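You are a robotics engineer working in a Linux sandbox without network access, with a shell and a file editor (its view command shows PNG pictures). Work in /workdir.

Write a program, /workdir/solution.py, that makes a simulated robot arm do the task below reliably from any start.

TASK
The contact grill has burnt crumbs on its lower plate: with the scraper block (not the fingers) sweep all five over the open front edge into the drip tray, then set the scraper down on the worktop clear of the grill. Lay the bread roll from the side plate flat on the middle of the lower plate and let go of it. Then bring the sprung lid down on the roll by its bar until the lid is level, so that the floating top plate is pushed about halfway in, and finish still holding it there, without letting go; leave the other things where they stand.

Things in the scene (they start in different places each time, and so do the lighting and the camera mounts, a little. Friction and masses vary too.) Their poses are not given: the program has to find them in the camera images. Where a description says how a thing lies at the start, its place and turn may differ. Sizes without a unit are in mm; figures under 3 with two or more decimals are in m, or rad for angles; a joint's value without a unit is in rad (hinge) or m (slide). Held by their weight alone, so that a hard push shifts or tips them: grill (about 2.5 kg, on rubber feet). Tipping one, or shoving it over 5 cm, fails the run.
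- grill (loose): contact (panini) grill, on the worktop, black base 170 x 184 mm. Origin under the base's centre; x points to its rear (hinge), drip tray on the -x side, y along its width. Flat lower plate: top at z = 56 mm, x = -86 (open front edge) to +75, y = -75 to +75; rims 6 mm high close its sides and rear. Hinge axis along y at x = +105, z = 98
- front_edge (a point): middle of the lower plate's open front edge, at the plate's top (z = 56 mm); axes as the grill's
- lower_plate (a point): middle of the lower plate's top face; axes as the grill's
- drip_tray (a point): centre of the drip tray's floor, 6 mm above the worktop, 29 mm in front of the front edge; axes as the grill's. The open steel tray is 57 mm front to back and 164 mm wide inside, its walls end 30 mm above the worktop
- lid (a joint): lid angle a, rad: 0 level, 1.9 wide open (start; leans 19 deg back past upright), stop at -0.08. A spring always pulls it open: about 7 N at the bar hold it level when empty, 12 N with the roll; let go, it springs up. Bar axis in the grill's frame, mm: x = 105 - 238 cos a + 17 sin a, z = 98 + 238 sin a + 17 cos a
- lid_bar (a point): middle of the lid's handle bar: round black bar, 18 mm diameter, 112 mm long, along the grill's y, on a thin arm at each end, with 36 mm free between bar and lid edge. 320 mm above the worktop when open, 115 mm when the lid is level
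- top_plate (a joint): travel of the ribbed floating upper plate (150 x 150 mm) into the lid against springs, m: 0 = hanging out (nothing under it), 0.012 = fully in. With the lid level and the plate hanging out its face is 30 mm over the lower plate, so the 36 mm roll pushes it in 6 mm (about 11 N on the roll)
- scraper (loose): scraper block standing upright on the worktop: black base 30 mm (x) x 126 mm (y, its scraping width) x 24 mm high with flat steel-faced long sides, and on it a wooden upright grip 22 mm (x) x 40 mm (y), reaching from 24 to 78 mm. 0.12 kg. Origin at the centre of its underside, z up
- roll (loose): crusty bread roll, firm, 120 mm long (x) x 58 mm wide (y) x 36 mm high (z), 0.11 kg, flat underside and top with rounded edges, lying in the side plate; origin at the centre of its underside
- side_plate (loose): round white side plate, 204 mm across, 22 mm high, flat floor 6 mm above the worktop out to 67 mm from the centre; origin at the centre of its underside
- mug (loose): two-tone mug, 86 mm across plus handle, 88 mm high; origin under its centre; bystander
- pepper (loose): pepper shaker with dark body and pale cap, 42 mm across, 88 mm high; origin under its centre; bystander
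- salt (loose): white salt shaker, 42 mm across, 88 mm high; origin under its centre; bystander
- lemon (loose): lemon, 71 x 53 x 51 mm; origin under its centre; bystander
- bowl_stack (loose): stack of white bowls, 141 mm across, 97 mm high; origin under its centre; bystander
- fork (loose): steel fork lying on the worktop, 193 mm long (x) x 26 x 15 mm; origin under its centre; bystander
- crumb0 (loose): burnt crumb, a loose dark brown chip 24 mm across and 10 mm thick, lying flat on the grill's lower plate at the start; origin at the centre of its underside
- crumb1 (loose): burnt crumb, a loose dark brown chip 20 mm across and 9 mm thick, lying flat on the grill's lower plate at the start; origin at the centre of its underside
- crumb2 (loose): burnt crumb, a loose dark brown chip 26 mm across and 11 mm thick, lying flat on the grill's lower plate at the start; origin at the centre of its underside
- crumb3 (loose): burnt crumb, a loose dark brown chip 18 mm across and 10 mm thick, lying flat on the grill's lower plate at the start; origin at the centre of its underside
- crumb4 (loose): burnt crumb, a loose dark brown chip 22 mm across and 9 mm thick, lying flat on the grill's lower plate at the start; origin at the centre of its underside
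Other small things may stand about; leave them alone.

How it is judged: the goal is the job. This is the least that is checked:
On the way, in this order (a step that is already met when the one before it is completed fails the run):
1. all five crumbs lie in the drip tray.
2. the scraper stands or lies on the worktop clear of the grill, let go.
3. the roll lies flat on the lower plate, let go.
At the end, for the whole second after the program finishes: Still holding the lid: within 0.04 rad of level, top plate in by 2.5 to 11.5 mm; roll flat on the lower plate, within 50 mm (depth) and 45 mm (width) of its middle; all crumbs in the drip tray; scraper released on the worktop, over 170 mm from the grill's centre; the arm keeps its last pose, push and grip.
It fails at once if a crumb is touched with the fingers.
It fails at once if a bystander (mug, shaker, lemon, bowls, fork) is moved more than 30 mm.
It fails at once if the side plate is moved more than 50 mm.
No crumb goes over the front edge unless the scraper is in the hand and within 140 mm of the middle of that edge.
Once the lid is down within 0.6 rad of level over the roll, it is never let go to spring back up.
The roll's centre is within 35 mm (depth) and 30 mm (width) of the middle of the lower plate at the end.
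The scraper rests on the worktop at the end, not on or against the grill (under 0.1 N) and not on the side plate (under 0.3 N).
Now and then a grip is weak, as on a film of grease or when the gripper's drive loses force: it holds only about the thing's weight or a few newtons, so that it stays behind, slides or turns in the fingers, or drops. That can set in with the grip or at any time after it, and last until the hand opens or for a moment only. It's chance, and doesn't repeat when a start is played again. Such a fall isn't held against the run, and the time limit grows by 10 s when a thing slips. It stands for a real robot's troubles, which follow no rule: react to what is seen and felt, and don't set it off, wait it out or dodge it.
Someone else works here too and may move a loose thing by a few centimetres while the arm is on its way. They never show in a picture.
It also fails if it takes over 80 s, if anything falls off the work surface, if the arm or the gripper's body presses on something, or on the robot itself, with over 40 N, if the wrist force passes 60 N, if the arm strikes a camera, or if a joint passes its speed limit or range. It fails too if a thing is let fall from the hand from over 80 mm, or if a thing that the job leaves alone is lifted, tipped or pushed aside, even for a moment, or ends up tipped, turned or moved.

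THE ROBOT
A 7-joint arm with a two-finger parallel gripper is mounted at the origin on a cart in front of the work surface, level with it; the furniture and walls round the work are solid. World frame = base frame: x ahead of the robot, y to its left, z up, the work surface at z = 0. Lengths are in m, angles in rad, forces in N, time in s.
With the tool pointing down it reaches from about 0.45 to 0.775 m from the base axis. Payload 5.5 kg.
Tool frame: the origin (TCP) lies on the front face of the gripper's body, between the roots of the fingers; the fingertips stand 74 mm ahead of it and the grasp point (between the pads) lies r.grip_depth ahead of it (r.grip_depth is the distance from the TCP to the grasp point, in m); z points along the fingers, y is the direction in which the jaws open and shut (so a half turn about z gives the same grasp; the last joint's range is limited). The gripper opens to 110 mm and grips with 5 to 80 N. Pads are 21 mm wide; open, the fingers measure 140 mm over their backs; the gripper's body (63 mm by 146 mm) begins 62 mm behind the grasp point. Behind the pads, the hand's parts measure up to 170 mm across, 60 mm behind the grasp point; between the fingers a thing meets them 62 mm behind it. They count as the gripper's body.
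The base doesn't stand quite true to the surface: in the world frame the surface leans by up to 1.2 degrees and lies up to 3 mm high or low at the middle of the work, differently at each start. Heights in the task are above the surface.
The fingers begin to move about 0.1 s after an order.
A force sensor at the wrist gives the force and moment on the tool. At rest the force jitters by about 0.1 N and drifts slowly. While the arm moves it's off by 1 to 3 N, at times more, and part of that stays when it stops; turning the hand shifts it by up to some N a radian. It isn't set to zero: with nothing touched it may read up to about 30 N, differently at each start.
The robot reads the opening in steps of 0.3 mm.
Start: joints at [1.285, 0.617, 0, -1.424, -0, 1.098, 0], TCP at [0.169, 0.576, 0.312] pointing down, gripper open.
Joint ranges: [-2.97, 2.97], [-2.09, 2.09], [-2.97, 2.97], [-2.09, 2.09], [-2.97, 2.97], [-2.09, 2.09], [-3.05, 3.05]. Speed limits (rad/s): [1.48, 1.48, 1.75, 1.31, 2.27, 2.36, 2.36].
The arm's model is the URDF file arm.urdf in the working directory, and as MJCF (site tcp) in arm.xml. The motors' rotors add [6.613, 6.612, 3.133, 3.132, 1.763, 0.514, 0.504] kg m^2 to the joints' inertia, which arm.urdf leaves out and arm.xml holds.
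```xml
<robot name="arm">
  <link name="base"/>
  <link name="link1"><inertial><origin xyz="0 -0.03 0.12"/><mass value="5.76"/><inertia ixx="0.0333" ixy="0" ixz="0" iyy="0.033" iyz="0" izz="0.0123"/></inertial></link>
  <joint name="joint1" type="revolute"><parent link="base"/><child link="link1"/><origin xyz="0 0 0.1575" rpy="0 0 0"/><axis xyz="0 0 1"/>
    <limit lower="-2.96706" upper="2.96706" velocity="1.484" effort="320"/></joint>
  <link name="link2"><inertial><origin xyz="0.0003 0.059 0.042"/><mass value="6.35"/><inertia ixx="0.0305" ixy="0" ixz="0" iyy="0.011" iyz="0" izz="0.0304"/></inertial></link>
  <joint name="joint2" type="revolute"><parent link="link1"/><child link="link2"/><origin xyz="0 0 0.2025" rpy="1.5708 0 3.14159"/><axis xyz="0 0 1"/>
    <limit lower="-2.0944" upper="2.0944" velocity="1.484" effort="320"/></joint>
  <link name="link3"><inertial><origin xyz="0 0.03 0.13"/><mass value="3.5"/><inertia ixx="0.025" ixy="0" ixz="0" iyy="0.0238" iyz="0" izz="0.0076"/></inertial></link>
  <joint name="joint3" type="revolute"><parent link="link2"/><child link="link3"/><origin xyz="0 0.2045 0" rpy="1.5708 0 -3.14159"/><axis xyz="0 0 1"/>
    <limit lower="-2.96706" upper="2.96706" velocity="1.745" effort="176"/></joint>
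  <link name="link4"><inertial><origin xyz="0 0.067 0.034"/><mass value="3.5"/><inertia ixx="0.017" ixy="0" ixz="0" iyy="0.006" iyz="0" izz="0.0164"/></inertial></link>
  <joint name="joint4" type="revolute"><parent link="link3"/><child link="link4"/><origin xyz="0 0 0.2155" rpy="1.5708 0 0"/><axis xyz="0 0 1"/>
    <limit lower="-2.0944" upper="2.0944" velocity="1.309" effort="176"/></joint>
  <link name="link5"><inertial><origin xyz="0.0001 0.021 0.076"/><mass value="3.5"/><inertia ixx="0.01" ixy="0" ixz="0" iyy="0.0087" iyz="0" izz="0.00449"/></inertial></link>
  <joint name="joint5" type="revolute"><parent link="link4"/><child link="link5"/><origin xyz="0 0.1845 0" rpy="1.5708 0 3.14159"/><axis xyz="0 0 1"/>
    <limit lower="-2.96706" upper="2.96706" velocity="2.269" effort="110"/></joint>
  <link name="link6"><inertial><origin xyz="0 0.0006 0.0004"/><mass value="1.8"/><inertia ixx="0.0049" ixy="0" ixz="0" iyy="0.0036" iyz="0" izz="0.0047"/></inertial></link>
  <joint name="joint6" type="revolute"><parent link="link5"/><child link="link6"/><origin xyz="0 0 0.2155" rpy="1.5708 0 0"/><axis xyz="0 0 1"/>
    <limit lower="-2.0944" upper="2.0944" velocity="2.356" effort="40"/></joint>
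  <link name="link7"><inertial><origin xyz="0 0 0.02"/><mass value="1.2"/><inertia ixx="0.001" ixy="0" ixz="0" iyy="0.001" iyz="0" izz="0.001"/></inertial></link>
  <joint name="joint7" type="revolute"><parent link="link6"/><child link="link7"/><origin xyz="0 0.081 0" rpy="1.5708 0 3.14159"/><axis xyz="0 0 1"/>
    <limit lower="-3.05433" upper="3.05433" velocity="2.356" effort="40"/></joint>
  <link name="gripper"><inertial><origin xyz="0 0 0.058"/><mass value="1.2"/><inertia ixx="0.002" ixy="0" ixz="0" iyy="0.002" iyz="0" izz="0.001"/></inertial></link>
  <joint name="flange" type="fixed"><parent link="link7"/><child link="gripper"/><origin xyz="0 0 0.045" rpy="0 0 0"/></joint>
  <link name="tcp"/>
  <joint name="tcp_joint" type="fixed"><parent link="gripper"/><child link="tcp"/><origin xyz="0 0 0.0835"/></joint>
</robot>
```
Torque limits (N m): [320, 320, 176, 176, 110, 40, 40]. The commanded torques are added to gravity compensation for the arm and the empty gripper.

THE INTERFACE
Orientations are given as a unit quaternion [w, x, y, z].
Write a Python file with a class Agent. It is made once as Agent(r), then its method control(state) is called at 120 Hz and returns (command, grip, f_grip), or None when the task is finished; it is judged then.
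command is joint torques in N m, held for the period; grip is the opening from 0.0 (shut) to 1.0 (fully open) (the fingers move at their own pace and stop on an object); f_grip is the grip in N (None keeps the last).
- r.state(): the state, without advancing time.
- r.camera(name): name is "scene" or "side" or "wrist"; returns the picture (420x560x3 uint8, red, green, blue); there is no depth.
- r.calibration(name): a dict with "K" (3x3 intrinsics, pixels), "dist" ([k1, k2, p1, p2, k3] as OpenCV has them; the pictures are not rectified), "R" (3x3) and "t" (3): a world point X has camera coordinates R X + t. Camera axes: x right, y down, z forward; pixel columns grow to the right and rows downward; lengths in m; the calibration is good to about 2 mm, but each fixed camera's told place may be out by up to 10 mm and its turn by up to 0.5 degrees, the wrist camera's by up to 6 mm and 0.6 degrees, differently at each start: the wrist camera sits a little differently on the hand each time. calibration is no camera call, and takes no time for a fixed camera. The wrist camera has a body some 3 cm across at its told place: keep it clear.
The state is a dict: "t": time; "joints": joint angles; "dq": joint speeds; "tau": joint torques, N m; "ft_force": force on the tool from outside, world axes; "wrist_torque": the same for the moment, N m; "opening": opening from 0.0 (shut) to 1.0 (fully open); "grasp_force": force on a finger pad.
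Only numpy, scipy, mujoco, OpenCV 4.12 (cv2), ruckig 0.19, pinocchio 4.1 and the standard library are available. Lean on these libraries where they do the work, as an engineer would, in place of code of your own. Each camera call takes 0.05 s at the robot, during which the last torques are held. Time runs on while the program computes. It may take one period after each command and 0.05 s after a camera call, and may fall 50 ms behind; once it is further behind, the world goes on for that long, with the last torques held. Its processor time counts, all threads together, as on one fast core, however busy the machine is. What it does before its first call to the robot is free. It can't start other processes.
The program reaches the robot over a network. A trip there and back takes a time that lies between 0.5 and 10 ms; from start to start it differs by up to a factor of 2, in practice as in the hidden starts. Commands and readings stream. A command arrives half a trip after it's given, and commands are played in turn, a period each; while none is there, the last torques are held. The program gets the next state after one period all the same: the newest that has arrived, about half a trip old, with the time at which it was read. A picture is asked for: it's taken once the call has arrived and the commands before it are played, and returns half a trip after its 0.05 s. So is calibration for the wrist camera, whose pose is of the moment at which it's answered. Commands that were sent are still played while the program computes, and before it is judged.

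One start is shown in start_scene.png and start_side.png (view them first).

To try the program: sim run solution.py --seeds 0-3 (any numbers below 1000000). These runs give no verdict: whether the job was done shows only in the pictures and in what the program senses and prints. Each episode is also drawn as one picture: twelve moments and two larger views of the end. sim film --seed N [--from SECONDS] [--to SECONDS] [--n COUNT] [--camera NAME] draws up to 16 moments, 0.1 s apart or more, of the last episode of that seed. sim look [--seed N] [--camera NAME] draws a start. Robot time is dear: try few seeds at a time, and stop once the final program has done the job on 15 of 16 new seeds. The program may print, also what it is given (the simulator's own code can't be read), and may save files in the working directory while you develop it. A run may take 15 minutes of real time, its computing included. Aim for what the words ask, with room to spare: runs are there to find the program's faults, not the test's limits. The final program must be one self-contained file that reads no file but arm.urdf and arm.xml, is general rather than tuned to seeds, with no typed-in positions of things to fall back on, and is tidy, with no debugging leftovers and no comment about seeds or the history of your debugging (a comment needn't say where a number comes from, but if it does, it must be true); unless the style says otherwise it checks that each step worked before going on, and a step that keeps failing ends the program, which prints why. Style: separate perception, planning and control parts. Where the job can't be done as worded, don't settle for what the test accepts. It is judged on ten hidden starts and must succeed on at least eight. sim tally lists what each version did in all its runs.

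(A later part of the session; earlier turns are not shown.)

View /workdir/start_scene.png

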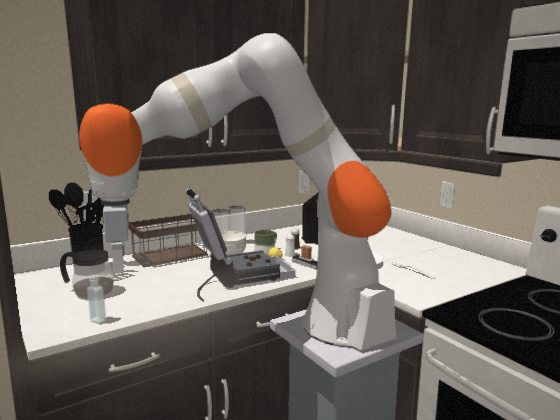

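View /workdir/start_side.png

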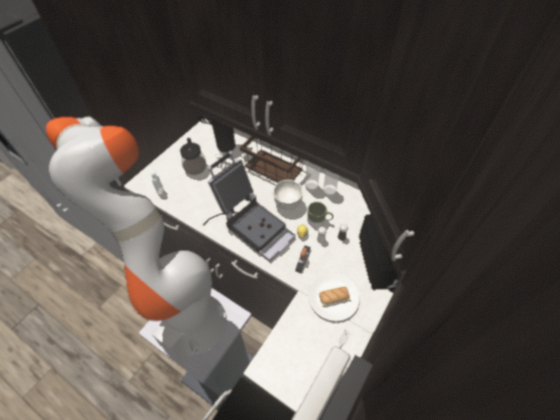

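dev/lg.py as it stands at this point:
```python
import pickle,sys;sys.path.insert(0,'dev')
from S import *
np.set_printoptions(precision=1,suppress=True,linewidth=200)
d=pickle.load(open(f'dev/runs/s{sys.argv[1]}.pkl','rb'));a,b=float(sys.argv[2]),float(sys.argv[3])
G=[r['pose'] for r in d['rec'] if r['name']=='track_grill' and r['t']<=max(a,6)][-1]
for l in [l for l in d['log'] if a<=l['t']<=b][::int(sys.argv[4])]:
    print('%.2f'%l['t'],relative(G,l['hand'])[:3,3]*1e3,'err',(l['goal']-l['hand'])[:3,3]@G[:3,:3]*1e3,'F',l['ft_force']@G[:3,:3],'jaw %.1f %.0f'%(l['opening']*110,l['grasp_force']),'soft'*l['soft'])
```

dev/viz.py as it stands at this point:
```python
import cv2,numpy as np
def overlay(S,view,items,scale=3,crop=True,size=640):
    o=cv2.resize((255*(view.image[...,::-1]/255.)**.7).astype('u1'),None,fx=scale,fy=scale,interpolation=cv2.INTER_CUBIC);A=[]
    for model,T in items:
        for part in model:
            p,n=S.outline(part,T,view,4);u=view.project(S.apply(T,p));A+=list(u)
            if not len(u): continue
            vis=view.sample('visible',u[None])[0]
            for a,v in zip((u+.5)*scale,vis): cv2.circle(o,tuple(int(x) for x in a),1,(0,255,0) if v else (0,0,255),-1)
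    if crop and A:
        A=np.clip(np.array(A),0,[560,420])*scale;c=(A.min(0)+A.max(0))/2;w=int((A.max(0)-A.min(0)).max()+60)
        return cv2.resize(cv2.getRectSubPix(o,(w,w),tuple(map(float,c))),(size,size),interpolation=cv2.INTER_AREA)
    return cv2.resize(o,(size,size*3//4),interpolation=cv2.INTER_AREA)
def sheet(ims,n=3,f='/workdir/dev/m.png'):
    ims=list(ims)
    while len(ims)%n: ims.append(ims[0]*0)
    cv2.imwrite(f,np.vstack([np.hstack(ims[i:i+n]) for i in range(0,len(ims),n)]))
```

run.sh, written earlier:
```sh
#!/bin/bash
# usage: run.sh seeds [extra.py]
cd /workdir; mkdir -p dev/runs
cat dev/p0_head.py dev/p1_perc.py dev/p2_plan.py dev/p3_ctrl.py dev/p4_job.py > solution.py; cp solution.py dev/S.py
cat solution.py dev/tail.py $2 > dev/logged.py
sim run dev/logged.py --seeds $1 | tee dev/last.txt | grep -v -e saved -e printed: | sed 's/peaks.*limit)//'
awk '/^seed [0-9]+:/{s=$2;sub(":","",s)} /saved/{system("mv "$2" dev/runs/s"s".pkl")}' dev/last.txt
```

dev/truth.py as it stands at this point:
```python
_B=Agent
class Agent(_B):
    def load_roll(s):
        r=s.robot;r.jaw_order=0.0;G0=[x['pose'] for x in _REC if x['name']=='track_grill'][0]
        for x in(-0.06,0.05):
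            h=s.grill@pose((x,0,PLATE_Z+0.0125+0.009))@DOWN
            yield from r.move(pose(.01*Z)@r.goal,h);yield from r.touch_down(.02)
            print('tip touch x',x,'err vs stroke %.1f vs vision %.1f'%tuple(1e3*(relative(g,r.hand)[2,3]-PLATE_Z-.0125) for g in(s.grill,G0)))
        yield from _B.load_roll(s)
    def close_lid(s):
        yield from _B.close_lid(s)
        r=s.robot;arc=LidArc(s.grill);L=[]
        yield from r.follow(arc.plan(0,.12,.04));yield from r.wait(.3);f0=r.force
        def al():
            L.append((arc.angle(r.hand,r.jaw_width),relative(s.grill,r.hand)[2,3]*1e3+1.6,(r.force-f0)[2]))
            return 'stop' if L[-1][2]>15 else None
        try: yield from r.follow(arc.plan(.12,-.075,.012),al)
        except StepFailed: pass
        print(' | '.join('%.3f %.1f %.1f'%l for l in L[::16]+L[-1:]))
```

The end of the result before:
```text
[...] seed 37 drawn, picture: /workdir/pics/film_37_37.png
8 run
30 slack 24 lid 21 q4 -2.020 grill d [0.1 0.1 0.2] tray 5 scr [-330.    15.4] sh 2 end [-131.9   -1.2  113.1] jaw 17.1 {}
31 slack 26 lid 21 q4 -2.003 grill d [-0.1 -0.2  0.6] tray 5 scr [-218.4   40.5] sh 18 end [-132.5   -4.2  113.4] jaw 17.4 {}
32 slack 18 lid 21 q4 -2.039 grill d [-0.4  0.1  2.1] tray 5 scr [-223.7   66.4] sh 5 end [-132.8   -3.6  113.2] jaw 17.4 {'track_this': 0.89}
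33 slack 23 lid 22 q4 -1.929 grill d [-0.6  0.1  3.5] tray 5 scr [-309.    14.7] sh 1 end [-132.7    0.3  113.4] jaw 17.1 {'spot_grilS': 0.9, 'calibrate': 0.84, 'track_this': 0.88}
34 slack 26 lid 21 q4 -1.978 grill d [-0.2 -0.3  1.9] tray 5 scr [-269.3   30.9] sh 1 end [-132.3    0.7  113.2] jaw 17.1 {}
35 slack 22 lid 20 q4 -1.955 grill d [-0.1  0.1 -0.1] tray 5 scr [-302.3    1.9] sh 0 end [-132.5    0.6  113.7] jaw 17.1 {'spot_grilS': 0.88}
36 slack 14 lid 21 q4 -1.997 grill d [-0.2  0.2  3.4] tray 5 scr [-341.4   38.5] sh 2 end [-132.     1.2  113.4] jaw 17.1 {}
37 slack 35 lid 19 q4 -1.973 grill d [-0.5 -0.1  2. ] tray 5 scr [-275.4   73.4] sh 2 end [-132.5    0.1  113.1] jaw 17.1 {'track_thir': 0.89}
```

```bash
cd /workdir; python dev/lg.py 33 8.6 11.6 18; echo; python dev/lg.py 33 33.8 38 24; python - <<'E'
import pickle,sys;sys.path.insert(0,'dev')
import S;from S import *;from viz import *
ims=[]
R=pickle.load(open('dev/runs/s31.pkl','rb'))['rec']
for i in(5,12):
    v=View(*R[i]['views'][-1]);print(R[i]['txt']);ims+=[v.image[...,::-1]]
v=View(*R[5]['views'][-1]);ims.append((v.image[...,::-1]*(.4+.6*v.bare[...,None])).astype('u1'))
sheet(ims)
E
sed -i 's/,\.04))/))/; s/arc.plan(.12,-.075,.012)/trajectory(arc._hands(np.linspace(.12,-.075,460),arc.leans))/' dev/truth.py; dev/run.sh 33,36 dev/truth.py
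```

View /workdir/dev/m.png

```text
8.60 [-309.5   14.9  143.5] err [-0.   0.1  3.4] F [ 0.1 -1.2  8.5] jaw 39.7 50 
8.75 [-308.2   14.9  170.3] err [ 0.6 -0.   0.7] F [-0.1  0.6 12.6] jaw 39.7 15 
8.90 [-308.4   15.   171.1] err [-0.2 -0.1 -0.1] F [ 0.4 -0.9  5.4] jaw 39.4 80 
9.05 [-309.6   15.   170.4] err [-0.  -0.  -0.2] F [-0.6 -1.3  6.8] jaw 39.4 80 
9.20 [-309.5   14.9  159.3] err [-0.   0.  -1.7] F [-0.2 -0.6  8.3] jaw 39.4 80 
9.35 [-309.5   14.9  131.2] err [ 0.   0.  -2.8] F [0.2 0.2 4.7] jaw 39.4 80 
9.50 [-309.5   14.9   98.6] err [ 0.  -0.  -2.2] F [-1.1 -0.1  2.4] jaw 39.4 80 
9.65 [-309.4   14.9   79.8] err [-0.   0.  -0.7] F [ 1.1 -1.2  3.9] jaw 39.4 80 
9.80 [-309.4   14.8   76.6] err [0.  0.  0.1] F [-0.2 -0.8  5.5] jaw 39.4 80 
9.95 [-309.4   14.8   76.7] err [-0.  0. -0.] F [-0.2 -0.7  5.9] jaw 39.4 80 
10.10 [-309.5   14.9   75.4] err [ 0.  -0.  -0.2] F [-0.1 -0.9  6. ] jaw 39.4 80 
10.25 [-309.4   14.9   73.3] err [ 0.  -0.  -0.2] F [ 0.1 -1.   5.5] jaw 39.4 80 
10.40 [-309.4   14.9   71.2] err [-0.   0.  -0.2] F [-0.1 -0.5  5. ] jaw 39.4 80 
10.55 [-309.4   14.9   69.1] err [-0.  -0.  -0.2] F [-0.2 -0.6  5.4] jaw 39.4 80 
10.70 [-309.4   14.9   67. ] err [ 0.  -0.  -0.2] F [ 0.1 -1.5  5.3] jaw 39.4 80 
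10.85 [-309.4   14.8   64.9] err [-0.   0.  -0.2] F [-0.3 -1.   5.7] jaw 39.4 80 
11.00 [-309.4   14.8   62.8] err [-0.   0.  -0.2] F [ 0.4 -0.6  5.6] jaw 39.4 80 
11.15 [-309.4   14.9   60.7] err [-0.  -0.  -0.1] F [ 0.1 -0.6  5.8] jaw 39.4 80 
11.30 [-309.4   14.9   58.6] err [ 0.  -0.  -0.2] F [-0.2 -0.6  5.3] jaw 39.4 80 
11.45 [-309.4   14.8   56.5] err [-0.  -0.  -0.2] F [-0.1 -0.7  5.9] jaw 39.4 80 
11.60 [-309.4   14.8   54.4] err [-0.   0.  -0.2] F [ 0.1 -0.7  5.4] jaw 39.4 80 

33.80 [-276.2   12.   138.5] err [ 3.6 -0.2  0.1] F [-1.1 -2.4  6.3] jaw 57.7 30 
34.00 [-226.     9.6  139.2] err [ 1.8 -0.1  0. ] F [ 3.  -0.3  4.6] jaw 57.7 30 
34.20 [-220.6    9.3  139.3] err [ 0.3 -0.   0. ] F [-2.4 -1.4  5.8] jaw 57.4 80 
34.40 [-194.3    8.1  139.5] err [ 2.6 -0.1  0. ] F [-0.7 -1.2  5.9] jaw 57.4 80 
34.60 [-145.7    6.   139.8] err [ 3.  -0.1  0. ] F [ 2.  -3.2  7.6] jaw 57.4 80 
34.80 [-95.7   3.9 140.1] err [ 3.  -0.1  0. ] F [ 1.2 -0.5  6.1] jaw 57.4 80 
35.00 [-46.1   1.7 140.4] err [ 2.8 -0.1  0. ] F [1.9 0.3 7.5] jaw 57.4 80 
35.20 [-11.8   0.2 140.6] err [ 1. -0.  0.] F [ 2.8 -0.4  5.1] jaw 57.4 80 
35.40 [ -5.8  -0.1 133.9] err [-0.1  0.  -1.2] F [ 1.4 -1.3 10. ] jaw 57.4 80 
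35.60 [ -5.8  -0.1 108.8] err [ 0.1 -0.  -1.4] F [-0.9 -1.8  4.6] jaw 57.4 80 
35.80 [ -5.7  -0.1 100. ] err [0.  0.  0.1] F [ 0.1 -0.8  6.2] jaw 57.4 80 
36.00 [ -5.6  -0.1 100.1] err [-0.   0.  -0.1] F [-0.1 -0.8  6.4] jaw 57.4 80 
36.20 [-5.6 -0.1 97.7] err [ 0.  -0.  -0.2] F [ 0.2 -1.2  6.1] jaw 57.4 80 
36.40 [-5.6 -0.1 94.9] err [ 0.   0.  -0.2] F [ 0.6 -0.7  5.9] jaw 57.4 80 
36.60 [-5.6 -0.1 92.1] err [ 0.  -0.  -0.2] F [ 0.2 -0.7  6. ] jaw 57.4 80 
36.80 [-5.6 -0.1 89.4] err [-0.   0.  -0.2] F [-0.1 -0.8  6.2] jaw 57.4 80 
37.00 [-5.6 -0.1 86.6] err [-0.   0.  -0.2] F [-0.4 -0.6  6.3] jaw 57.4 80 
37.20 [-5.5 -0.1 83.8] err [-0.  -0.  -0.2] F [ 0.  -1.   6.6] jaw 57.4 80 
37.40 [-5.5 -0.1 81. ] err [-0.  -0.  -0.2] F [ 0.  -0.4  5.9] jaw 57.4 80 
37.60 [-5.5 -0.2 78.8] err [0. 0. 0.] F [ 0.1 -0.6 11.7] jaw 57.4 80 
37.80 [-5.5 -0.2 79. ] err [ 0.   0.  -0.1] F [-0.1 -0.9  7.4] jaw 64.3 0 
38.00 [-5.5 -0.3 78.8] err [-0.1  0.1  0. ] F [ 0.1 -0.9  7.5] jaw 87.7 0 
  5.5 spot_thing scraper sup 1.00/0.34 [ 435.7 -101.6   -2.4] [80.5 -0.3 -0. ] cpu 0.10 
 18.5 track_thing scraper sup 1.00/0.11 [ 436.3 -119.5   -0.5] [80.5  0.5 -0.4] cpu 0.05 d=[ 0.2 -0.6  1.9] 0.011
seed 33: ran (50.38 s, 0.36 s of it while the program computed)
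  : {'wrist_N': 22.72, 'joint_speed': 0.65}; upsets: ['scraper was moved 18 mm at 4.9 s']
    [  4.2 s] found the grill, with 5 crumbs
    [ 20.3 s] the plate is clear, 5 crumbs show in the tray and the scraper is put away
    tip touch x -0.06 err vs stroke -2.4 vs vision 1.1
    tip touch x 0.05 err vs stroke -2.5 vs vision 0.4
    [ 36.3 s] the roll lies 2 mm from the plate's middle
    [ 44.3 s] holding the lid -0.004 rad from level with 16 N
    0.115 142.8 0.0 | 0.111 141.8 -0.1 | 0.103 140.4 0.1 | 0.097 138.9 0.1 | 0.092 137.4 0.6 | 0.084 135.9 0.7 | 0.078 134.3 0.9 | 0.070 132.7 1.4 | 0.065 131.3 3.7 | 0.059 129.9 3.6 | 0.051 128.3 4.1 | 0.046 126.6 4.6 | 0.038 124.9 5.0 | 0.030 123.2 5.4 | 0.023 121.6 5.6 | 0.017 119.9 6.5 | 0.009 118.3 7.0 | 0.003 116.7 7.9 | -0.004 115.1 8.7 | -0.010 113.8 11.3 | -0.016 112.4 12.0 | -0.022 110.9 11.9 | -0.029 109.1 12.3 | -0.037 107.4 13.3 | -0.045 105.7 13.9 | -0.048 104.6 15.1
seed 36: ran (51.33 s, 0.27 s of it while the program computed)
  : {'wrist_N': 22.57, 'joint_speed': 0.65}
    [  4.2 s] found the grill, with 5 crumbs
    [ 20.7 s] the plate is clear, 5 crumbs show in the tray and the scraper is put away
    tip touch x -0.06 err vs stroke -1.6 vs vision 1.7
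    tip touch x 0.05 err vs stroke -1.7 vs vision 1.7
    [ 37.4 s] the roll lies 2 mm from the plate's middle
    [ 45.4 s] holding the lid -0.002 rad from level with 17 N
    0.117 142.6 0.0 | 0.113 141.7 0.0 | 0.107 140.3 0.7 | 0.099 138.8 0.4 | 0.093 137.4 0.7 | 0.088 135.8 1.1 | 0.080 134.2 0.8 | 0.074 132.7 2.8 | 0.069 131.4 3.6 | 0.061 129.8 3.9 | 0.055 128.2 4.6 | 0.047 126.5 5.2 | 0.040 124.9 5.6 | 0.034 123.2 5.8 | 0.026 121.5 5.8 | 0.019 119.9 7.0 | 0.013 118.3 7.9 | 0.005 116.7 7.8 | -0.001 115.2 10.7 | -0.006 114.0 11.7 | -0.012 112.5 12.2 | -0.020 110.8 13.2 | -0.027 109.2 13.7 | -0.033 107.4 14.6 | -0.041 105.8 15.0
seed 33 drawn, picture: /workdir/pics/film_39_33.png
seed 36 drawn, picture: /workdir/pics/film_39_36.png
2 run
```

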